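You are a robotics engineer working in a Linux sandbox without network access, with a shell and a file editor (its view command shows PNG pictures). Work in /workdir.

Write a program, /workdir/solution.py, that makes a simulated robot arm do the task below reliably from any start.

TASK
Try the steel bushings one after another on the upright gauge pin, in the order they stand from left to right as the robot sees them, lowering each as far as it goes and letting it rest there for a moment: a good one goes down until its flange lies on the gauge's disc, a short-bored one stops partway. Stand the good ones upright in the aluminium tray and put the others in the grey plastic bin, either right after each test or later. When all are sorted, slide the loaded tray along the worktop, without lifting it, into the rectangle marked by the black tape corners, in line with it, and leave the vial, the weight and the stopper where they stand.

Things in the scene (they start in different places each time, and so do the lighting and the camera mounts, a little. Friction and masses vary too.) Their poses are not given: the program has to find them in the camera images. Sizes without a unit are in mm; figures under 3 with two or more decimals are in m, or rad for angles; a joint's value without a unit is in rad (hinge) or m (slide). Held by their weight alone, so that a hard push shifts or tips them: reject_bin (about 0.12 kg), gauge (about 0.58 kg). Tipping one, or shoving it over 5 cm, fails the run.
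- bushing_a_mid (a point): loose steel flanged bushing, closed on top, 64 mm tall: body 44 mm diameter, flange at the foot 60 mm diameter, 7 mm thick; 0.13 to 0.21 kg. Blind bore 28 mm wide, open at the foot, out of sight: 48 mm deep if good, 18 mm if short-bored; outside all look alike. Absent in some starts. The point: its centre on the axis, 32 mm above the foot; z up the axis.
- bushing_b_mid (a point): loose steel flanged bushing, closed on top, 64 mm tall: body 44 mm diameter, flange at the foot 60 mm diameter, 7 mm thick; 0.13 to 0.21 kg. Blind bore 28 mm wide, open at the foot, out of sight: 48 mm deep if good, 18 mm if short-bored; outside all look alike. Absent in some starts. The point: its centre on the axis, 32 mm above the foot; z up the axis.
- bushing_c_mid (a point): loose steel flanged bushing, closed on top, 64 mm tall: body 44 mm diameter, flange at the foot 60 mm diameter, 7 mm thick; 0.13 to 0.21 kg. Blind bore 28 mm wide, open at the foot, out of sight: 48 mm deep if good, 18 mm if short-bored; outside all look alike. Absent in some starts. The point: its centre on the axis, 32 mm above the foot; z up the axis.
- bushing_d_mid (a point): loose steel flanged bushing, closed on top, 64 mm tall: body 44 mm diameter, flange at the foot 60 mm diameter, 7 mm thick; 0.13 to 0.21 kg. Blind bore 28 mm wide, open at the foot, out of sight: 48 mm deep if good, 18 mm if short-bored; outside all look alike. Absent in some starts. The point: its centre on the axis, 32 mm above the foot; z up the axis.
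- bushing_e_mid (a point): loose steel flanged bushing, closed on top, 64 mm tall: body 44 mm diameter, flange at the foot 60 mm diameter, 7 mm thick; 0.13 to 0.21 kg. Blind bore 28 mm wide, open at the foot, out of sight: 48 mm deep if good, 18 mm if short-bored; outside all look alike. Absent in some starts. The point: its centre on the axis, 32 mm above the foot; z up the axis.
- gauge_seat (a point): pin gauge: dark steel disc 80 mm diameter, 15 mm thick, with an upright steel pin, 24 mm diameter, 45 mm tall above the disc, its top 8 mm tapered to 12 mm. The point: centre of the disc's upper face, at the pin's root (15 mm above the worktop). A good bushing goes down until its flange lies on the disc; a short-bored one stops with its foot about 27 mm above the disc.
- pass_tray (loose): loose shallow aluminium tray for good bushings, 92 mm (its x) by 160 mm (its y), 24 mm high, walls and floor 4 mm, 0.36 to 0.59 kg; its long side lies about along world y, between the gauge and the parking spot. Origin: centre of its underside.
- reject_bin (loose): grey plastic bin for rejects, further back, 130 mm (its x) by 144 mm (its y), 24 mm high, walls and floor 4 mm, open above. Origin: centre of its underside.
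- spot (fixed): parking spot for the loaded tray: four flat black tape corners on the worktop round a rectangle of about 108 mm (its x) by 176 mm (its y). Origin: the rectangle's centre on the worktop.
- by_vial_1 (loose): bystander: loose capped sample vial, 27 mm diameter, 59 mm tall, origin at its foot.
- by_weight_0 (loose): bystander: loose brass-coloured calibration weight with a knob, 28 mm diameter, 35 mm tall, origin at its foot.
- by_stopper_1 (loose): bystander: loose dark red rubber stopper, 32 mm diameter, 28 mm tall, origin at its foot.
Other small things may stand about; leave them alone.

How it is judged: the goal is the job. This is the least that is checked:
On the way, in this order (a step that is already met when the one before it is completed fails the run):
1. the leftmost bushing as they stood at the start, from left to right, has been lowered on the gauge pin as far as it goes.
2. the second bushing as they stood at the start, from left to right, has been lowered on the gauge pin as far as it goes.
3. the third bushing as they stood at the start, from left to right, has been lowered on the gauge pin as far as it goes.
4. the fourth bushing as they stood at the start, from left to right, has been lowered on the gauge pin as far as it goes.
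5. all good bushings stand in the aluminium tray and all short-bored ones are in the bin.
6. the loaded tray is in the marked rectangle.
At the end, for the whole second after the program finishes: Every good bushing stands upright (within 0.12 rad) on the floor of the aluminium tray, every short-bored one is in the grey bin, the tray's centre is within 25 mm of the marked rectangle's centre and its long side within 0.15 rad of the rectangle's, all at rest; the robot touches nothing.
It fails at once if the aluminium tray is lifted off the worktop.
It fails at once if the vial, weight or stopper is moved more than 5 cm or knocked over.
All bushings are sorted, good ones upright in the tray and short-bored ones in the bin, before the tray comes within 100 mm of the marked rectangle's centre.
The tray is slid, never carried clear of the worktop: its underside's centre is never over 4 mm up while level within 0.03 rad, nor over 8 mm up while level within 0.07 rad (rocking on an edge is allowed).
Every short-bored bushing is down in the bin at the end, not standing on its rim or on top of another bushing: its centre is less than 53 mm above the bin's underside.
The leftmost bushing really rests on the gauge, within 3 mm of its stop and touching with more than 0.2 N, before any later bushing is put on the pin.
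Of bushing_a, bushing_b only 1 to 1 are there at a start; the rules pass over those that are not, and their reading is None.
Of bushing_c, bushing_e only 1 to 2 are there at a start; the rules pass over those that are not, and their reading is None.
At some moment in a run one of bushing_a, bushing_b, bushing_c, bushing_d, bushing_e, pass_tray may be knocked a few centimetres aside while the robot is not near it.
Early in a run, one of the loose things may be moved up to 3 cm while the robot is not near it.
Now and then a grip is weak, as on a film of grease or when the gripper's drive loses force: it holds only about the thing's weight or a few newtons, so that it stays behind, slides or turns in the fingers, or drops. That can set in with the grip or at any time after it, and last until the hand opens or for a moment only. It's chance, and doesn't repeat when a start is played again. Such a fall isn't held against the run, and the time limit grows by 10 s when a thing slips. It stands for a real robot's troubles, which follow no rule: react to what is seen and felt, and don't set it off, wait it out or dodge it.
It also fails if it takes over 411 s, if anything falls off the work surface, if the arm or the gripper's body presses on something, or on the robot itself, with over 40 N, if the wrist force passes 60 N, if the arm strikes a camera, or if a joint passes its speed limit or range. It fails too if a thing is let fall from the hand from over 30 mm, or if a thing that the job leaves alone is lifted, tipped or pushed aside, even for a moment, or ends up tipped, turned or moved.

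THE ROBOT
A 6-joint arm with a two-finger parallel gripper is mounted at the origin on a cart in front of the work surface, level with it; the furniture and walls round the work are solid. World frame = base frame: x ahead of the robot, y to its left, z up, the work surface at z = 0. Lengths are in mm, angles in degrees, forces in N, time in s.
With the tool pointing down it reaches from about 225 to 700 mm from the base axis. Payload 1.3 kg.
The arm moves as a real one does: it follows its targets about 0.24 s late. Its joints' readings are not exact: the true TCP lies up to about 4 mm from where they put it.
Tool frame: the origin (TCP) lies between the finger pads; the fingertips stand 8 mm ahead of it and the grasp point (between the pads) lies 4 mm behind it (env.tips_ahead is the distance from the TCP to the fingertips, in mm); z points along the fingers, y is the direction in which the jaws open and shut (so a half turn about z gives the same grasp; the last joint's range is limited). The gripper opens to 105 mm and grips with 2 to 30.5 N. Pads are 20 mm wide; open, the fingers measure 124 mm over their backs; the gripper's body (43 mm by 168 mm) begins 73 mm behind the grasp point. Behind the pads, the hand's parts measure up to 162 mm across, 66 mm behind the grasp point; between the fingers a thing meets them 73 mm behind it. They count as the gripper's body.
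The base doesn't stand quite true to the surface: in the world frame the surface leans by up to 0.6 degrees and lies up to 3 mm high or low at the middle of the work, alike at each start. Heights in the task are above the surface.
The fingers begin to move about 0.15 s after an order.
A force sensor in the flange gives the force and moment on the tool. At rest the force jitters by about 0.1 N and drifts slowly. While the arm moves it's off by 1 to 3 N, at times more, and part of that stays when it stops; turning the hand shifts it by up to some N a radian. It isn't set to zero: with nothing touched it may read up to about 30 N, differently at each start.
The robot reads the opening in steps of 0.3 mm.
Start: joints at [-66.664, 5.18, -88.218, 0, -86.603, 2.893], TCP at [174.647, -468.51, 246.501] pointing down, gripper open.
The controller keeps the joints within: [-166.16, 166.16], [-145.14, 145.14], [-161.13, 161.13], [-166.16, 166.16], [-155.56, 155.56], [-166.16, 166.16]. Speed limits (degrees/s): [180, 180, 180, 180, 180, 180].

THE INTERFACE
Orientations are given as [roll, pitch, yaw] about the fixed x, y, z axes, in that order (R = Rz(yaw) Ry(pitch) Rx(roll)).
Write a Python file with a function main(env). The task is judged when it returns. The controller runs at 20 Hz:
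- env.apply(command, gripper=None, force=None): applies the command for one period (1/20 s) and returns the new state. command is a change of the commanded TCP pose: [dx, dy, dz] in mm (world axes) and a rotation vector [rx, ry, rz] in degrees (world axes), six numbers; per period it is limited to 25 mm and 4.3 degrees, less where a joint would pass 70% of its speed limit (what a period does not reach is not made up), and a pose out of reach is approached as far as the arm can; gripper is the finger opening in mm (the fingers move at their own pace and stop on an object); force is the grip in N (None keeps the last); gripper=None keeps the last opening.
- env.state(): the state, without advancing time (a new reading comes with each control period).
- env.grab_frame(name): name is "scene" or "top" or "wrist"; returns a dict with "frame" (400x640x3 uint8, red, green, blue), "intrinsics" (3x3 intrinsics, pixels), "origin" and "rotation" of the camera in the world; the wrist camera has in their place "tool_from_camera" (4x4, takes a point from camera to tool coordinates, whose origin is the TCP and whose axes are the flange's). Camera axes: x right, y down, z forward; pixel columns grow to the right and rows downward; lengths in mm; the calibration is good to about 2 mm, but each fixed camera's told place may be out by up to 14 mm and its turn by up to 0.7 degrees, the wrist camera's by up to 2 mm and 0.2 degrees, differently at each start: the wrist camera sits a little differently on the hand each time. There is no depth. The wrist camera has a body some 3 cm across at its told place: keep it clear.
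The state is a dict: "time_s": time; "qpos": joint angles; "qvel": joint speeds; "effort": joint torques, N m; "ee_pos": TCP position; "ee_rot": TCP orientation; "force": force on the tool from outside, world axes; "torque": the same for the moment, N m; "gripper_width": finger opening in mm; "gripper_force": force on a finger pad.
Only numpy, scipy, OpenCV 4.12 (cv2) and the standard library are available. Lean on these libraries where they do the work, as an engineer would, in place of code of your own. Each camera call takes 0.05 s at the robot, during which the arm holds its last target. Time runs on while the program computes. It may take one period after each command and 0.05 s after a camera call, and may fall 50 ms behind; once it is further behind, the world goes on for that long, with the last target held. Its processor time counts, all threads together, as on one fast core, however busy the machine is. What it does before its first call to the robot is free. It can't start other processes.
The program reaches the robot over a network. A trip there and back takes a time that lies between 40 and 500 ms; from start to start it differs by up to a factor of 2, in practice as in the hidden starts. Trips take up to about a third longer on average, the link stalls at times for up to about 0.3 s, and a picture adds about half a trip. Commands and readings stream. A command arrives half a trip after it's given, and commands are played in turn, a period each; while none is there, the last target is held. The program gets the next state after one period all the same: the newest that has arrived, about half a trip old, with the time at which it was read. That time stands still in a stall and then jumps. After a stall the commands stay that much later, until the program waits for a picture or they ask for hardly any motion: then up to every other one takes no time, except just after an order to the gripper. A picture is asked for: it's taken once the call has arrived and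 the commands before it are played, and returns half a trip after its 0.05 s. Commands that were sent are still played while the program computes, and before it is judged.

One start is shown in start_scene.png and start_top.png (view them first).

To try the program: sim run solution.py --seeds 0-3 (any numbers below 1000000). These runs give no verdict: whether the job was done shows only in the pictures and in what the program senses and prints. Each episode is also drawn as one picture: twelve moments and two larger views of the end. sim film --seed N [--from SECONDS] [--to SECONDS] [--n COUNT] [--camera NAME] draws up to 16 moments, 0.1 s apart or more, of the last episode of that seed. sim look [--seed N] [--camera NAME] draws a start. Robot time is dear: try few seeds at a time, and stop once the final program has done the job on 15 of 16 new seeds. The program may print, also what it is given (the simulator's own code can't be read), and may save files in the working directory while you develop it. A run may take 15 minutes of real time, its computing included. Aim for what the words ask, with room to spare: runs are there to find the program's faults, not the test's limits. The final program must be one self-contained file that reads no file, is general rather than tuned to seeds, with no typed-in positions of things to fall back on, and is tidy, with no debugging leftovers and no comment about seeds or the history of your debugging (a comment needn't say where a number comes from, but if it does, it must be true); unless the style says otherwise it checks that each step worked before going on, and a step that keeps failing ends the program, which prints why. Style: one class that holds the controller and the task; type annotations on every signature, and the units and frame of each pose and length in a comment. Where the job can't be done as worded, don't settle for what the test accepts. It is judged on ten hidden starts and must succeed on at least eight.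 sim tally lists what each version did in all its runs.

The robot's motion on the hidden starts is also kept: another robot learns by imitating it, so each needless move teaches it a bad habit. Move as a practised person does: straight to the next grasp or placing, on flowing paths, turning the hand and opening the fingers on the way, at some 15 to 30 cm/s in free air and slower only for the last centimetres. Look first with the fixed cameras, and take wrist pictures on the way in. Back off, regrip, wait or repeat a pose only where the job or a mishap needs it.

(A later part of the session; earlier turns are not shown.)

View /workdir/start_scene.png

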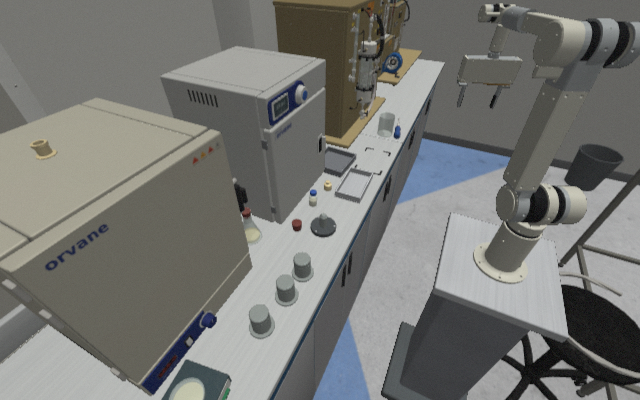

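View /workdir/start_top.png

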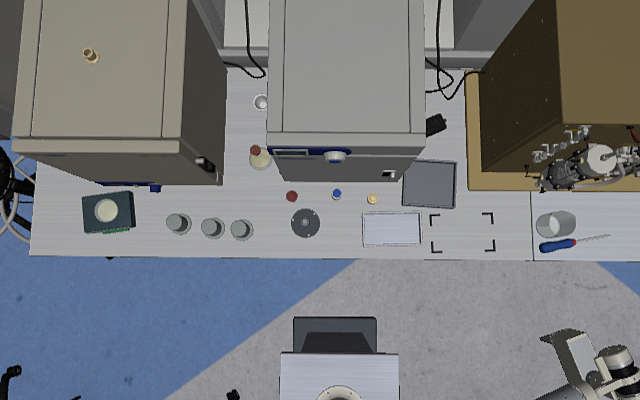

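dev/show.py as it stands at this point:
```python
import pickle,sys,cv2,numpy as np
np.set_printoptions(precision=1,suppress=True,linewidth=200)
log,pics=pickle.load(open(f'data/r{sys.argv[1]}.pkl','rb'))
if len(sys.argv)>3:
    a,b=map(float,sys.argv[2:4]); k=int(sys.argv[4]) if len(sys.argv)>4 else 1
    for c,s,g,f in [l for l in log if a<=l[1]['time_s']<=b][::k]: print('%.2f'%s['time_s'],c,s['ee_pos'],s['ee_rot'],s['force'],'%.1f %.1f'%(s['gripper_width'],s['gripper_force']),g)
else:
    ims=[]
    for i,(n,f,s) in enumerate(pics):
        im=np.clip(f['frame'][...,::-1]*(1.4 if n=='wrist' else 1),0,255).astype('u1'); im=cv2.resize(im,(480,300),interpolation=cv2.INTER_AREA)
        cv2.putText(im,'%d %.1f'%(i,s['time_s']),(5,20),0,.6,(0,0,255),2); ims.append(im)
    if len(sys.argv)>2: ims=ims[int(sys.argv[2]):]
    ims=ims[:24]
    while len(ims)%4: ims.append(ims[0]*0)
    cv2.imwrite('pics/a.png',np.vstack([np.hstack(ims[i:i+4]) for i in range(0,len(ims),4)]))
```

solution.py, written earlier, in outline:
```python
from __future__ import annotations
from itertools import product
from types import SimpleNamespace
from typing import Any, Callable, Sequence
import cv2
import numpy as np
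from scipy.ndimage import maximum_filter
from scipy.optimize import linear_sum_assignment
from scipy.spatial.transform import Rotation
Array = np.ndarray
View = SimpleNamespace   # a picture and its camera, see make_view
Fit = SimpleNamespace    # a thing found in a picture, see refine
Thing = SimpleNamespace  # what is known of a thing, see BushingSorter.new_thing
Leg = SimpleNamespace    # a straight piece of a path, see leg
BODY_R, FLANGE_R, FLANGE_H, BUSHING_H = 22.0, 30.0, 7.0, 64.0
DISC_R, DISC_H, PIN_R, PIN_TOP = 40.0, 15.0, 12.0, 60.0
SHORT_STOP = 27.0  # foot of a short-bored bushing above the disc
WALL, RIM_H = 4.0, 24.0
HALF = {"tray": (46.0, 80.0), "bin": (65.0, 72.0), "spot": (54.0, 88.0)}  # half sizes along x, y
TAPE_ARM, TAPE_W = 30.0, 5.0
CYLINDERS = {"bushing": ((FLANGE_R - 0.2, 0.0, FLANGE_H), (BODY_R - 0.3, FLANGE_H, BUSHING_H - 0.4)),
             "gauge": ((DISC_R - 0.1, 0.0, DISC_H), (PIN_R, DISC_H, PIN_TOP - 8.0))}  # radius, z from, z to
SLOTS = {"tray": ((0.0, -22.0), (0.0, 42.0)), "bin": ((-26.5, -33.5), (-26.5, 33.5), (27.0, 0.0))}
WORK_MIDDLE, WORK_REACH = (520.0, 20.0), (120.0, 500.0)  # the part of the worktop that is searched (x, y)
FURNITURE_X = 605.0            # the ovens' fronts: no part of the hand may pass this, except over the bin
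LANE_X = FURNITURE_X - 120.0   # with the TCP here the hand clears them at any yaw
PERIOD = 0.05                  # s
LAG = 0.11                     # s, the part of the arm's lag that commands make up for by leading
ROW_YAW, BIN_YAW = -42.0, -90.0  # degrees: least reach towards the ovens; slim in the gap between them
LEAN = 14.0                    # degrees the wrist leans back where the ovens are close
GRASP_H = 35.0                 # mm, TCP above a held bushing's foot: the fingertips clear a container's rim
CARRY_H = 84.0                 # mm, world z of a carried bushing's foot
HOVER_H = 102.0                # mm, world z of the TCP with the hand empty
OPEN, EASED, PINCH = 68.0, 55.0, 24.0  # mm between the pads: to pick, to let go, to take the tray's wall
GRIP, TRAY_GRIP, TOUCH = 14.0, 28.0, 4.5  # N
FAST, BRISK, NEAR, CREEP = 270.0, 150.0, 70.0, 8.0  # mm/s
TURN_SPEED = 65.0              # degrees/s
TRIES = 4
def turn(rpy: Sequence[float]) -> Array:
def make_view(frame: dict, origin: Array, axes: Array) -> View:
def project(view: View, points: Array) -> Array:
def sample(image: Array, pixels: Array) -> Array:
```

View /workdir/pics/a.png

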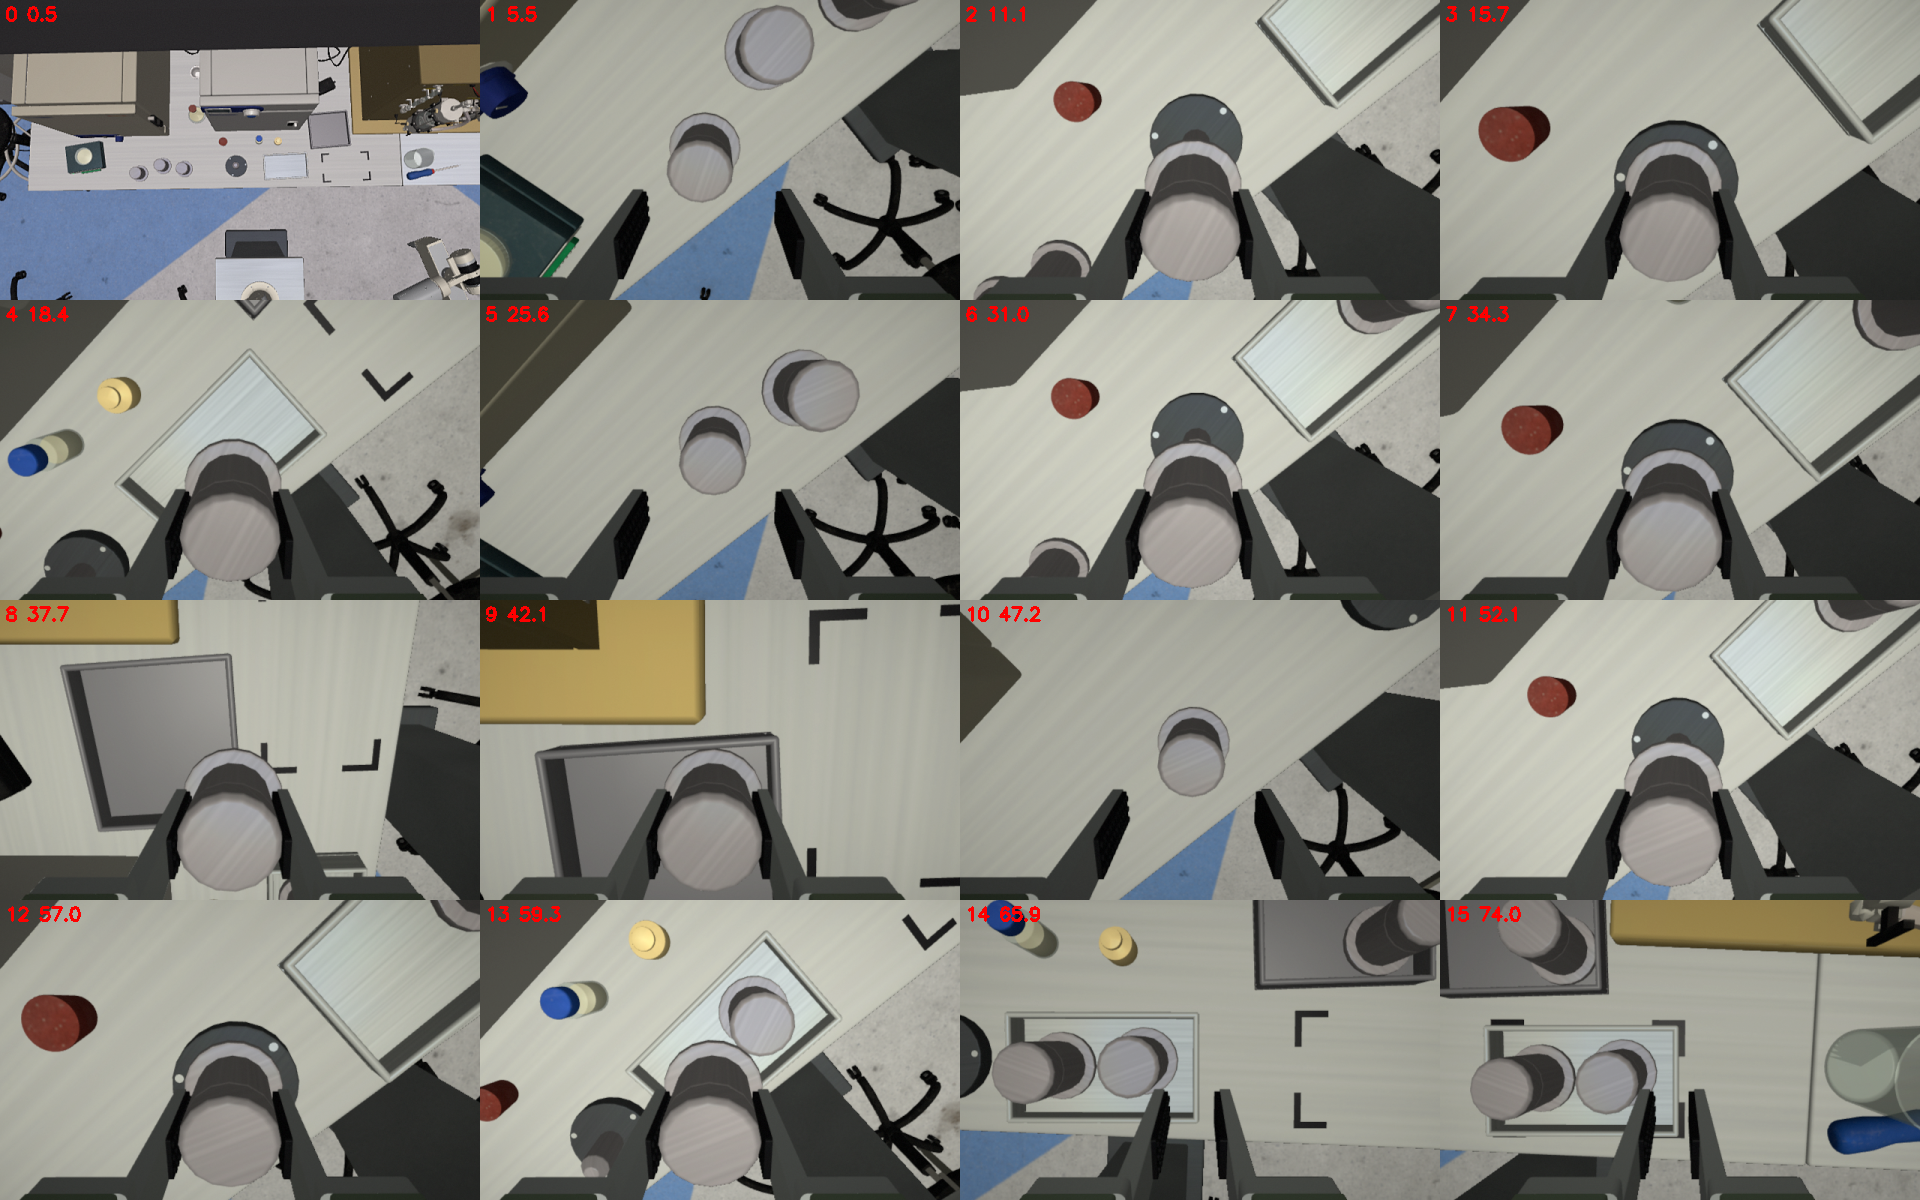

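```bash
cd /workdir; python3 dev/show.py 355 40.5 43 2; cat > dev/replay.py <<'E'
import pickle,sys; sys.path.insert(0,'.')
from solution import *
import solution
np.set_printoptions(precision=1,suppress=True,linewidth=200)
class Fake:
    def __init__(s,f,st): s.f=f; s.st=st
    def state(s): return s.st
    def apply(s,*a): return s.st
    def grab_frame(s,n): return s.f
def robot(p):
    r=BushingSorter(Fake(p[1],p[2])); r.lean=-p[2]['ee_rot'][1]; return r
if __name__=='__main__':
  for tag in sys.argv[1:]:
    log,pics=pickle.load(open(f'data/r{tag}.pkl','rb'))
    r0=robot(pics[0]); r0.survey()
    for i,p in enumerate(pics):
        if p[0]!='wrist': continue
        r=robot(p); v=r.look(); st=p[2]; out=f"{i} t={st['time_s']:.1f} tcp={st['ee_pos']} qv={abs(st['qvel']).max():.1f} "
        if 41<st['gripper_width']<46:
            r.held=np.array([0,0,35.]); h=r.in_hand(v); out+=f'held {r.held} {None if h is None else h[4]:.1f} '
        else:
            out+=' '.join(f'b{f.pose[:3]} {f.match:.2f}' for f in find(v,'bushing',upright(*st['ee_pos'][:2]),(60,60),3))
        for k,t in r0.things.items():
            for f in find(v,k,t.pose if k!='tray' or i<len(pics)-1 else r0.things['spot'].pose,(40,40)):
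                if f.seen>.4: out+=f' | {k} {f.pose[[0,1,2,5]]} s{f.seen:.2f} m{f.match:.2f}'
        print(out)
E
python3 dev/replay.py 355 4146; python3 dev/show.py 4146 51 75 4 | cut -c1-120 | tail -75
```

```text
40.81 [ 543.3 -241.   119.3] [ 542.9 -240.9  119.6] [180.   0. -90.] [ -1.2  -3.  -14.5] 43.4 14.0 0.0
40.90 [ 546.4 -239.   119. ] [ 542.9 -241.   119.4] [180.   0. -90.] [ -1.   -3.  -14.5] 43.4 14.0 0.0
40.99 [ 554.2 -233.8  118.2] [ 542.9 -241.   119.4] [180.   0. -90.] [ -0.9  -3.  -14.4] 43.4 14.0 0.0
41.09 [ 564.3 -227.2  117.2] [ 542.9 -241.   119.3] [180.   0. -90.] [ -1.   -2.9 -14.6] 43.4 14.0 0.0
41.29 [ 573.3 -221.3  116. ] [ 542.9 -241.1  119.3] [180.   0. -90.] [ -1.1  -3.1 -14.4] 43.4 14.0 0.0
41.37 [ 578.6 -217.8  111.2] [ 542.9 -241.1  119.3] [180.   0. -90.] [ -1.   -3.2 -14.2] 43.4 14.0 0.0
41.47 [ 579.2 -217.4  100.7] [ 542.9 -241.1  119.3] [180.   0. -90.] [ -1.2  -3.  -14.6] 43.4 14.0 0.0
41.59 [ 577.6 -218.4   87.4] [ 543.4 -241.3  119.3] [180.    0.  -90.1] [ -0.9  -3.1 -14.9] 43.4 14.0 0.0
41.69 [ 576.9 -218.9   75.2] [ 546.2 -240.7  119.1] [-179.9   -0.   -90.2] [ -1.2  -4.3 -14.3] 43.4 14.0 0.0
41.79 [ 576.9 -218.9   64.8] [ 552.2 -236.9  118.6] [-179.9   -0.   -90.2] [ -1.2  -3.7 -15.6] 43.4 14.0 0.0
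1 t=5.8 tcp=[488.2 455.7 103.3] qv=0.3 b[483.  441.9  -4.9] 0.99
2 t=11.3 tcp=[499.3  96.  119.5] qv=0.2 held [-1.2  0.7 35.1] 0.6  | gauge [505.3  90.8  -4.4   0. ] s0.50 m0.90
3 t=14.8 tcp=[508.6  89.8  69.2] qv=2.7 held [-6.5  0.8 30.5] 8.4  | gauge [501.4  91.2  -1.6   0. ] s0.43 m1.00
4 t=15.6 tcp=[505.6  90.   70.9] qv=0.1 held [-7.   0.7 34.4] 5.4  | gauge [502.2  93.   -2.6   0. ] s0.43 m0.99
5 t=18.8 tcp=[ 543.3 -243.6  119.8] qv=0.3 held [-7.2  0.8 34.5] 5.5  | spot [ 480.6 -341.8   -2.5    0.5] s0.50 m1.00 | bin [ 608.  -246.2   -0.2    3. ] s0.71 m0.95
6 t=23.3 tcp=[ 584.4 -282.9   31.4] qv=0.0 held [-7.1  0.7 31.8] -0.1  | spot [ 480.8 -341.4   -1.7    0.5] s0.40 m1.00
7 t=28.7 tcp=[462.  362.4 102.6] qv=0.3 b[468.7 357.   -5.3] 0.99
8 t=34.0 tcp=[497.9  97.5 119.4] qv=0.1 held [-0.3  0.8 34.4] 0.8  | gauge [501.9  92.3  -3.9   0. ] s0.49 m0.92
9 t=37.6 tcp=[505.9  92.   69.8] qv=1.4 held [-4.7  0.8 34.9] 3.1  | gauge [500.7  92.7  -2.8   0. ] s0.42 m1.00
10 t=40.7 tcp=[ 542.9 -240.8  119.7] qv=0.4 held [-4.9  0.8 35.2] 3.5  | spot [ 481.  -342.    -2.     0.6] s0.50 m1.00 | bin [ 602.8 -247.3    0.6    0.3] s0.71 m0.98
1 t=5.5 tcp=[454.2 432.8 103.1] qv=0.5 b[462.9 435.9  -4.4] 0.99
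2 t=11.1 tcp=[478.6  83.7 119.5] qv=0.1 held [-0.7  0.6 37.9] 0.9  | gauge [483.2  77.5  -2.7   0. ] s0.49 m0.92 | tray [ 479.5 -104.1   -0.6    1.8] s0.42 m0.97
3 t=15.7 tcp=[486.4  77.8  50.7] qv=0.2 held [-1.1  0.9 38. ] 1.0  | gauge [483.5  77.6  -1.6   0. ] s0.40 m0.99
4 t=18.4 tcp=[ 473.6 -117.6  119.7] qv=0.3 held [-0.9  0.5 37.8] 1.0  | tray [ 478.8 -103.9   -0.7    1.9] s0.63 m1.00
5 t=25.6 tcp=[482.7 355.8 103. ] qv=0.5 b[489.8 349.   -4.5] 0.99
6 t=31.0 tcp=[475.8  84.2 119.4] qv=0.1 held [-0.8  0.6 34. ] 1.0  | gauge [480.6  76.6  -2.7   0. ] s0.51 m0.92 | tray [469.3 -72.3   0.4   2. ] s0.56 m0.96
7 t=34.3 tcp=[484.5  76.1  71.1] qv=1.1 held [-6.   0.7 31.2] 7.4  | gauge [478.9  77.4  -1.4   0. ] s0.42 m0.97 | tray [462.5 -72.8  -3.3   2. ] s0.50 m0.83
8 t=37.7 tcp=[ 550.  -264.   119.5] qv=0.2 held [-6.   0.8 31.2] 7.7  | bin [ 611.3 -268.8    2.9    4. ] s0.71 m0.95
9 t=42.1 tcp=[ 587.9 -305.8   34.5] qv=0.0 held [-6.5  0.6 32.8] -0.2 
10 t=47.2 tcp=[469.6 275.8 102.5] qv=0.1 b[476.9 270.   -3.4] 1.00
11 t=52.1 tcp=[473.1  83.3 119.4] qv=0.1 held [-0.8  0.6 34.8] 1.0  | gauge [474.3  78.1  -2.2   0. ] s0.47 m0.91 | tray [469.5 -72.2   0.8   2. ] s0.56 m0.98
12 t=57.0 tcp=[477.3  78.1  47.6] qv=0.2 held [-1.   0.8 34.8] 1.0  | gauge [474.5  78.1  -1.7   0. ] s0.41 m1.00 | tray [469.6 -72.3   1.1   2.1] s0.41 m0.80
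13 t=59.3 tcp=[471.7 -56.3 120.6] qv=0.5 held [-0.8  0.6 34.7] 1.0  | gauge [470.1  81.6  -6.9   0. ] s0.49 m0.89 | tray [468.1 -71.9  -0.1   2.1] s0.70 m1.00
14 t=65.9 tcp=[ 459.2 -150.   117.5] qv=0.3 b[ 474.5 -104.6    1.1] 1.00 | tray [468.2 -72.4  -0.9   2. ] s0.93 m0.82 | spot [ 474.1 -330.    -1.1    2.4] s0.50 m1.00 | bin [ 611.3 -268.8    1.1    4.1] s0.52 m0.73
15 t=74.0 tcp=[ 477.2 -407.8  117. ] qv=0.1 b[ 481.4 -361.8    1.8] 0.98 | tray [ 474.7 -330.6    0.7    2.4] s0.93 m0.80 | spot [ 473.2 -323.2    0.7    2.4] s0.96 m0.80 | bin [ 610.6 -269.6    1.8    3.9] s0.44 m0.97
55.92 [475.2  77.9  46.4] [476.4  78.   47.5] [-179.9   -0.1  -42. ] [2.  0.2 9.1] 43.4 14.0 0.0
56.16 [475.2  77.9  46.4] [477.2  78.1  47.5] [-179.8   -0.2  -42. ] [ 0.6 -0.4 13.5] 43.4 14.1 0.0
57.09 [475.2  77.9  58.1] [477.3  78.1  47.6] [-179.7   -0.2  -42. ] [ 4.3 -0.4  9.4] 43.4 14.0 0.0
57.36 [475.2  77.9  91.3] [477.3  78.1  47.6] [-179.7   -0.2  -42. ] [ 4.7 -0.5  9.3] 43.4 14.0 0.0
57.55 [475.1  73.9 118.6] [477.3  78.1  47.6] [-179.8   -0.2  -42. ] [ 5.6 -0.   7.8] 43.4 14.0 0.0
57.71 [473.8  27.  122.1] [473.4  77.3  48.3] [179.7   0.2 -42. ] [ 5.9 -0.1 -2.9] 43.4 14.0 0.0
57.95 [472.2 -31.3 119.3] [473.9  77.4  78.1] [179.7   0.2 -42. ] [ 3.9  0.3 -1.1] 43.4 14.0 0.0
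58.09 [471.3 -63.2 119.3] [475.1  77.4  97.5] [179.9   0.  -41.9] [ 3.3 -0.2 -2.3] 43.4 14.0 0.0
58.29 [471.5 -55.9 119.3] [475.6  60.4 116.5] [-179.9   -0.1  -41.8] [ 3.6  1.3 -1.5] 43.4 14.0 0.0
58.42 [471.5 -55.3 119.3] [477.6  31.1 122.1] [-179.7   -0.3  -41.9] [ 3.8  1.5 -2.4] 43.4 14.0 0.0
59.67 [470.9 -51.3 118.6] [471.6 -55.5 119.7] [-180.   -0.  -42.] [ 4.1  0.3 -0.5] 43.4 14.0 0.0
59.87 [467.8 -31.5 113.5] [471.3 -55.4 119.3] [180.   0. -42.] [ 3.7  0.2 -0.6] 43.4 14.0 0.0
60.03 [467.3 -28.2  93. ] [471.3 -55.3 119.3] [180.   0. -42.] [ 4.   0.5 -1. ] 43.4 14.0 0.0
60.27 [467.6 -30.1  68.7] [470.6 -51.  117.4] [179.9   0.1 -42. ] [ 3.4  0.9 -1.8] 43.4 14.0 0.0
60.47 [467.6 -30.1  54.7] [468.4 -37.5 111.6] [179.8   0.2 -42. ] [ 2.9  0.3 -0.7] 43.4 14.0 0.0
60.67 [467.6 -30.1  47.2] [468.7 -30.3 100.5] [-179.8   -0.2  -41.9] [ 3.7 -0.  -1. ] 43.4 14.0 0.0
60.84 [467.6 -30.1  41. ] [468.1 -30.   80.4] [-179.9   -0.1  -42. ] [ 3.6 -0.4 -1.1] 43.4 14.0 0.0
61.06 [467.6 -30.1  40.5] [467.5 -30.   61.2] [180.   0. -42.] [ 3.8  0.5 -0.7] 43.4 14.0 0.0
61.27 [467.6 -30.1  39. ] [467.7 -30.   52.2] [180.   0. -42.] [ 3.9  0.1 -0.7] 43.4 14.0 0.0
61.35 [467.6 -30.1  37.5] [467.9 -30.   50.2] [-180.   -0.  -42.] [ 3.4  0.  -0.3] 43.4 14.0 0.0
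61.65 [467.6 -30.1  35.9] [467.5 -30.   42.2] [180.   0. -42.] [4.2 0.7 0.1] 43.4 14.0 0.0
61.87 [467.6 -30.1  34.5] [467.7 -30.   40.3] [-180.   -0.  -42.] [ 4.   0.5 -0.8] 43.4 14.0 0.0
62.08 [467.6 -30.1  34.3] [467.7 -30.   38.9] [-180.   -0.  -42.] [ 3.8  0.1 -0.9] 43.4 14.0 0.0
62.25 [467.6 -30.1  34.5] [467.6 -30.   37.7] [-180.   -0.  -42.] [ 4.2 -0.  -0.8] 43.4 14.0 0.0
62.47 [467.6 -30.1  34.5] [468.1 -30.1  36.9] [-180.    -0.1  -42. ] [2.6 0.4 4.9] 43.4 14.0 0.0
62.67 [467.6 -30.1  35.7] [468.7 -30.1  36.9] [-179.9   -0.1  -42. ] [1.6 0.  9.2] 43.4 14.0 55.0
62.86 [467.6 -30.1  35.7] [468.9 -30.1  36.9] [-179.9   -0.2  -42. ] [1.2 0.  9.6] 43.4 14.0 55.0
63.04 [467.6 -30.1  35.7] [468.9 -30.1  36.9] [-179.9   -0.2  -42. ] [1.2 0.2 9.6] 43.4 14.0 55.0
63.25 [467.6 -30.1  36.2] [468.2 -30.   35.6] [-179.9   -0.1  -42. ] [3.7 0.2 0.8] 53.1 0.0 55.0
63.39 [467.6 -30.1  55.3] [468.1 -30.   35.5] [-179.9   -0.1  -42. ] [3.5 0.1 1. ] 54.8 0.0 55.0
63.66 [467.6 -30.1  89.1] [467.8 -30.   35.5] [-180.   -0.  -42.] [3.4 0.4 0.4] 55.0 0.0 55.0
63.85 [467.4 -32.5 116.5] [467.5 -30.   35.5] [180.   0. -42.] [3.5 0.5 0.3] 55.0 0.0 55.0
64.08 [465.4 -60.8 120. ] [463.4 -30.   43.1] [179.5   0.6 -42. ] [ 4.2  0.  -0.3] 55.0 0.0 24.0
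64.25 [462.9 -95.8 117.3] [466.3 -30.   68.3] [179.8   0.2 -42. ] [ 4.3  0.2 -0.7] 55.0 0.0 24.0
64.48 [ 460.6 -127.9  117.3] [467.4 -31.1 101.9] [180.   -0.1 -41.1] [4.2 0.1 0.2] 55.0 0.0 24.0
64.67 [ 458.7 -153.5  117.3] [469.  -47.7 118.2] [-179.6   -2.4  -34.8] [ 3.5  1.2 -0.2] 44.2 0.0 24.0
64.87 [ 458.9 -151.7  117.3] [466.6 -77.  119.5] [-179.5   -5.7  -24.3] [2.1 1.1 0.9] 24.5 0.0 24.0
65.00 [ 459.  -150.3  117.3] [465.  -98.5 119.4] [-179.4   -8.1  -16.4] [ 3.1  1.6 -0.3] 23.9 0.0 24.0
66.08 [ 459.7 -150.3  115.5] [ 459.1 -150.2  117.3] [-180.   -14.     2.1] [3.7 0.3 0.6] 23.9 0.0 24.0
66.23 [ 468.  -150.4   94.5] [ 459.  -150.2  117.3] [-180.   -14.     2.1] [3.4 0.4 0.2] 23.9 0.0 24.0
66.49 [ 472.3 -150.4   69.9] [ 459.  -150.3  117.2] [-180.   -14.     2.1] [3.5 0.4 0.2] 23.9 0.0 24.0
66.64 [ 471.  -150.4   48.9] [ 459.1 -150.3  117.3] [-180.   -14.     2.1] [3.3 0.3 0.5] 23.9 0.0 24.0
66.88 [ 471.  -150.4   32.4] [ 462.1 -151.5  114.1] [179.8 -14.4   2. ] [2.3 0.1 0.3] 23.9 0.0 24.0
67.04 [ 471.  -150.4   20.8] [ 467.3 -152.    96.8] [179.9 -14.2   2. ] [ 2.5 -0.3  0.7] 23.9 0.0 24.0
67.28 [ 471.  -150.4   19.2] [ 471.  -150.9   68.5] [-180.   -14.     1.9] [2.6 0.2 1. ] 23.9 0.0 24.0
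67.46 [ 471.  -150.4   20.5] [ 471.1 -150.5   50.4] [-180.  -14.    2.] [ 3.1 -0.2  0.2] 23.9 0.0 0.0
67.59 [ 471.  -150.4   20.5] [ 471.  -150.5   39. ] [-180.  -14.    2.] [3.4 1.1 0.3] 23.9 0.0 0.0
67.86 [ 471.  -150.4   20.5] [ 470.9 -150.4   23.1] [-180.  -14.    2.] [ 2.8  0.2 -0.3] 23.9 0.0 0.0
68.08 [ 471.  -150.4   20.5] [ 471.3 -150.5   20.7] [180. -14.   2.] [2.5 0.9 2.6] 23.9 0.7 0.0
68.27 [ 471.  -150.4   20.5] [ 471.2 -150.5   20.5] [180. -14.   2.] [2.8 0.9 0.9] 16.4 0.0 0.0
68.43 [ 471.  -150.4   20.5] [ 471.  -150.4   20.3] [180. -14.   2.] [2.5 0.2 0.8] 3.9 28.0 0.0
68.67 [ 471.2 -160.    20.5] [ 471.  -150.4   20.3] [180. -14.   2.] [2.7 0.1 0.7] 3.9 28.0 0.0
68.86 [ 471.9 -187.3   20.5] [ 471.  -150.4   20.3] [180. -14.   2.] [2.8 0.5 1. ] 3.9 28.0 0.0
69.06 [ 472.5 -211.5   20.5] [ 471.  -150.4   20.3] [180. -14.   2.] [2.6 0.4 0.9] 3.9 28.0 0.0
69.28 [ 473.1 -235.5   20.5] [ 471.1 -151.5   20.3] [-179.9  -14.     2.2] [3.3 4.2 5.4] 3.9 28.0 0.0
69.47 [ 473.6 -259.4   20.5] [ 471.7 -169.3   20.4] [-180.   -14.     2.2] [3.4 4.  3.8] 3.9 28.0 0.0
69.69 [ 474.2 -283.4   20.5] [ 472.3 -196.4   20.4] [-180.   -14.     2.1] [2.5 2.7 4.4] 3.9 28.0 0.0
69.88 [ 474.8 -307.3   20.5] [ 472.9 -219.5   20.5] [-180.   -14.     2.1] [2.4 2.6 4.7] 3.9 28.0 0.0
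70.01 [ 475.4 -331.3   20.5] [ 473.3 -234.4   20.5] [-180.   -14.     2.1] [2.8 4.2 3.9] 3.9 28.0 0.0
70.24 [ 476.  -355.2   20.5] [ 474.  -262.4   20.6] [-180.   -14.     2.2] [3.9 2.6 5.7] 3.9 28.0 0.0
70.44 [ 476.6 -379.2   20.5] [ 474.7 -286.3   20.7] [180.  -14.    2.2] [2.8 3.2 5.6] 3.9 28.0 0.0
70.67 [ 477.2 -402.8   20.5] [ 475.4 -313.3   20.7] [180.  -14.    2.3] [3.2 3.6 5.5] 3.9 28.0 0.0
70.88 [ 477.4 -411.3   20.5] [ 476.  -338.3   20.8] [180.  -14.    2.3] [3.  3.1 5.1] 3.9 28.0 0.0
71.08 [ 477.3 -407.9   20.5] [ 476.6 -363.2   20.9] [180.  -14.    2.3] [3.1 2.7 5.2] 3.9 28.0 0.0
71.27 [ 477.3 -407.9   20.5] [ 477.1 -385.1   20.9] [180.  -14.    2.4] [3.  3.2 5.1] 3.9 28.0 18.0
71.42 [ 477.3 -407.9   20.5] [ 477.4 -401.3   21. ] [180.  -14.    2.3] [3.  1.9 5.9] 3.9 28.0 18.0
71.67 [ 477.3 -407.9   20.5] [ 477.5 -408.6   21. ] [180.  -14.    2.4] [2.9 3.3 6.4] 3.9 28.0 18.0
71.76 [ 477.3 -407.9   20.5] [ 477.5 -408.6   21. ] [180.  -14.    2.4] [3.  3.4 6.5] 3.9 28.0 18.0
72.06 [ 477.3 -407.9   22.7] [ 476.5 -408.7   19.3] [-179.9  -13.9    2.3] [2.8 0.2 1.2] 17.8 0.2 18.0
72.27 [ 477.3 -407.9   49. ] [ 476.5 -408.7   19.3] [-179.9  -13.9    2.3] [ 2.7 -0.1  1. ] 18.1 0.1 18.0
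72.42 [ 477.3 -407.9   81.6] [ 476.5 -408.7   19.3] [-179.9  -13.9    2.3] [2.8 0.  1.1] 18.1 0.1 18.0
72.63 [ 477.3 -407.9  110.9] [ 476.5 -408.7   19.3] [-179.9  -13.9    2.3] [2.6 0.2 1.2] 18.1 0.1 18.0
72.86 [ 477.3 -407.9  121.5] [ 475.2 -406.3   29.5] [-179.7  -13.7    2.3] [ 2.6 -0.2 -0.3] 18.1 0.0 18.0
73.03 [ 477.3 -407.9  117.3] [ 476.4 -407.1   53.7] [-179.8  -13.9    2.4] [ 3.5 -0.2 -0.1] 18.1 0.0 18.0
73.25 [ 477.3 -407.9  117.3] [ 477.6 -408.1   88.9] [-180.   -14.     2.4] [ 4.1 -0.1 -0.7] 18.1 0.0 18.0
```

```bash
cd /workdir; python3 dev/show.py 355 20.5 25.3 2 | cut -c1-120; cat > dev/v3.py <<'E'
import sys; sys.path.insert(0,'.')
import pickle
from solution import *
log,pics=pickle.load(open('data/e0.pkl','rb'))
ims=[]
for i in (11,7,29,12,16,28):
    t,n,f,s=pics[i]
    v=make_view(f,f['origin'],turn(f['rotation'])); p=s['ee_pos']+([-3,0,0] if n=='top' else 0)
    c=project(v,p+[0,0,200]); S=4
    im=cv2.resize(f['frame'][...,::-1],None,fx=S,fy=S,interpolation=cv2.INTER_CUBIC)
    pt=lambda q:tuple(int(x) for x in (project(v,q)+.5)*S)
    for h in (0,100,150,200,250,300): cv2.circle(im,pt(p+[0,0,h]),3,(0,0,255),-1)
    if n=='top':
      for r in (40,60,80): cv2.polylines(im,[np.array([pt(q+p) for q in ring(r,250,40)])],True,(0,255,0))
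    im=cv2.copyMakeBorder(im,300,300,300,300,0); x,y=(c*S).astype(int)+300; ims.append(im[y-300:y+300,x-300:x+300]); print(n,p)
cv2.imwrite('pics/a.png',np.vstack([np.hstack(ims[:3]),np.hstack(ims[3:])]))
E
python3 dev/v3.py
```

View /workdir/pics/a.png

```text
20.52 [ 584.  -282.9   37. ] [ 586.6 -284.    89.9] [-179.7   -9.   -90.1] [ -1.4  -3.8 -14.2] 43.6 14.0 0.0
20.62 [ 584.  -282.9   36.5] [ 585.5 -283.5   77.7] [-179.8   -8.9  -90. ] [ -0.3  -2.5 -14. ] 43.6 14.0 0.0
20.85 [ 584.  -282.9   35.8] [ 584.2 -282.8   56.6] [180.   -8.8 -90. ] [ -0.7  -3.8 -13.8] 43.6 14.0 0.0
20.95 [ 584.  -282.9   35. ] [ 584.3 -282.8   51.5] [-180.    -8.8  -90. ] [ -0.5  -3.6 -13.7] 43.6 14.0 0.0
21.05 [ 584.  -282.9   34.2] [ 584.3 -282.8   47. ] [-180.    -8.8  -90. ] [ -0.6  -2.4 -13.4] 43.6 14.0 0.0
21.15 [ 584.  -282.9   33.4] [ 584.2 -282.8   42.9] [-180.    -8.8  -90. ] [ -1.1  -4.  -13.5] 43.6 14.0 0.0
21.25 [ 584.  -282.9   32.7] [ 584.1 -282.7   39.9] [180.   -8.8 -90. ] [ -1.2  -3.2 -13.8] 43.6 14.0 0.0
21.34 [ 584.  -282.9   31.9] [ 584.1 -282.7   38.4] [180.   -8.8 -90. ] [ -0.6  -3.4 -13.7] 43.6 14.0 0.0
21.44 [ 584.  -282.9   31.2] [ 584.2 -282.8   37.2] [-180.    -8.8  -90. ] [ -0.5  -3.6 -14. ] 43.6 14.0 0.0
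21.54 [ 584.  -282.9   30.7] [ 584.2 -282.8   36.3] [-180.    -8.8  -90. ] [ -0.4  -3.3 -13.6] 43.6 14.0 0.0
21.62 [ 584.  -282.9   30.6] [ 584.2 -282.8   35.5] [-180.    -8.8  -90. ] [ -0.6  -3.5 -13.5] 43.6 14.0 0.0
21.62 [ 584.  -282.9   30.8] [ 584.2 -282.8   35.5] [-180.    -8.8  -90. ] [ -0.6  -3.5 -13.5] 43.6 14.0 0.0
21.71 [ 584.  -282.9   30.8] [ 584.1 -282.7   34.8] [-180.    -8.8  -90. ] [ -0.4  -3.6 -13.1] 43.6 14.0 0.0
21.81 [ 584.  -282.9   30.8] [ 584.1 -282.7   34. ] [-180.    -8.8  -90. ] [ -0.5  -3.7 -13.6] 43.6 14.0 0.0
21.99 [ 584.  -282.9   30.8] [ 584.1 -282.7   32.9] [-180.    -8.8  -90. ] [ -0.2  -4.3 -13.5] 43.6 14.0 0.0
22.11 [ 584.  -282.9   30.8] [ 584.1 -282.7   32.1] [-180.    -8.8  -90. ] [ -0.3  -4.1 -13.5] 43.6 14.0 0.0
22.23 [ 584.  -282.9   30.8] [ 584.1 -282.7   31.4] [180.   -8.8 -90. ] [ -0.2  -3.6 -12.9] 43.6 14.0 0.0
22.32 [ 584.  -282.9   30.8] [ 584.2 -282.8   31.4] [-180.    -8.8  -90. ] [ -0.7  -3.6 -11.9] 43.6 14.0 0.0
22.43 [ 584.  -282.9   30.8] [ 584.3 -282.8   31.4] [-180.    -8.9  -90. ] [ -0.7  -3.8 -12.2] 43.6 14.0 0.0
22.53 [ 584.  -282.9   30.8] [ 584.3 -282.8   31.4] [-180.    -8.9  -90. ] [ -0.7  -3.9 -12.4] 43.6 14.0 0.0
23.36 [ 584.  -282.9   30.8] [ 584.4 -282.9   31.4] [-180.    -8.9  -90. ] [-1.2 -3.3 -9.5] 43.6 14.0 55.0
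23.46 [ 584.  -282.9   30.8] [ 584.4 -282.9   31.4] [-180.    -8.9  -90. ] [-1.3 -3.5 -8.7] 43.6 14.0 55.0
23.59 [ 584.  -282.9   30.8] [ 584.4 -282.9   31.4] [-180.    -8.9  -90. ] [-1.  -3.4 -8.3] 43.6 14.0 55.0
23.69 [ 584.  -282.9   30.8] [ 584.4 -282.9   31.4] [-180.    -8.9  -90. ] [-1.5 -3.5 -8.2] 43.6 14.0 55.0
23.80 [ 584.  -282.9   30.8] [ 584.4 -282.9   31.4] [-180.    -8.9  -90. ] [-1.1 -3.3 -7.9] 43.6 14.0 55.0
23.88 [ 584.  -282.9   30.8] [ 584.4 -282.9   31.4] [-179.9   -8.9  -90. ] [-1.1 -3.4 -7.7] 43.6 14.0 55.0
23.88 [ 584.  -282.9   30.8] [ 584.4 -282.9   31.4] [-179.9   -8.9  -90. ] [-1.1 -3.4 -7.7] 43.6 14.0 55.0
23.95 [ 584.  -282.9   30.8] [ 584.3 -282.8   31. ] [-179.9   -8.9  -90. ] [ -0.3  -3.9 -11.5] 46.1 0.0 55.0
24.05 [ 584.  -282.9   31.3] [ 583.8 -282.6   29.5] [179.9  -8.8 -90. ] [  0.4  -3.3 -11.2] 53.9 0.4 55.0
24.30 [ 584.  -282.9   36.6] [ 583.7 -282.5   29.3] [179.9  -8.8 -90. ] [  0.4  -3.1 -10.7] 55.0 0.4 55.0
24.40 [ 584.  -282.9   49.7] [ 583.7 -282.6   29.3] [179.9  -8.8 -90. ] [  0.4  -3.4 -10.8] 55.0 0.4 55.0
24.44 [ 584.  -282.9   66.8] [ 583.7 -282.5   29.3] [179.9  -8.8 -90. ] [  0.6  -3.3 -10.8] 55.0 0.4 55.0
24.50 [ 584.  -282.9   82.3] [ 583.7 -282.5   29.3] [179.9  -8.8 -90. ] [  0.5  -3.4 -10.8] 55.0 0.4 55.0
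24.60 [ 583.5 -282.3   96.2] [ 583.7 -282.6   29.3] [179.9  -8.8 -90. ] [  0.4  -3.3 -10.7] 55.0 0.4 55.0
24.73 [ 576.7 -275.7  105.1] [ 583.7 -282.6   29.3] [179.9  -8.8 -90. ] [  0.5  -3.2 -10.7] 55.0 0.4 55.0
24.90 [ 560.2 -259.6  106.3] [ 583.3 -282.4   29.2] [179.8  -8.8 -90. ] [  0.8  -3.3 -11.2] 55.0 0.4 68.0
25.00 [ 538.8 -238.7  103.6] [ 580.6 -281.6   30.2] [179.3  -8.6 -89.9] [  0.4  -2.6 -13.5] 55.0 0.2 68.0
25.06 [ 519.2 -219.6  102.3] [ 579.7 -281.3   34.6] [179.2  -8.6 -89.9] [ -1.3  -3.2 -13.9] 55.0 0.0 68.0
25.18 [ 501.2 -202.   102.3] [ 581.9 -282.1   53.8] [179.5  -8.7 -89.9] [  0.2  -2.8 -13.5] 55.0 0.0 68.0
25.24 [ 485.7 -183.1  102.3] [ 583.  -282.5   63.9] [179.7  -8.8 -90. ] [  0.2  -3.8 -12.9] 55.0 0.0 68.0
top [477.00230099 -99.97395333 114.99391485]
top [ 466.99673701 -200.00768958  129.99759467]
top [ 446.99714356 -200.00207541  199.99660719]
scene [ 479.99424919 -100.02071193  114.99861959]
scene [480.00919967  99.98419063 115.00356521]
scene [ 449.99592933 -199.99677029  199.99228473]
```

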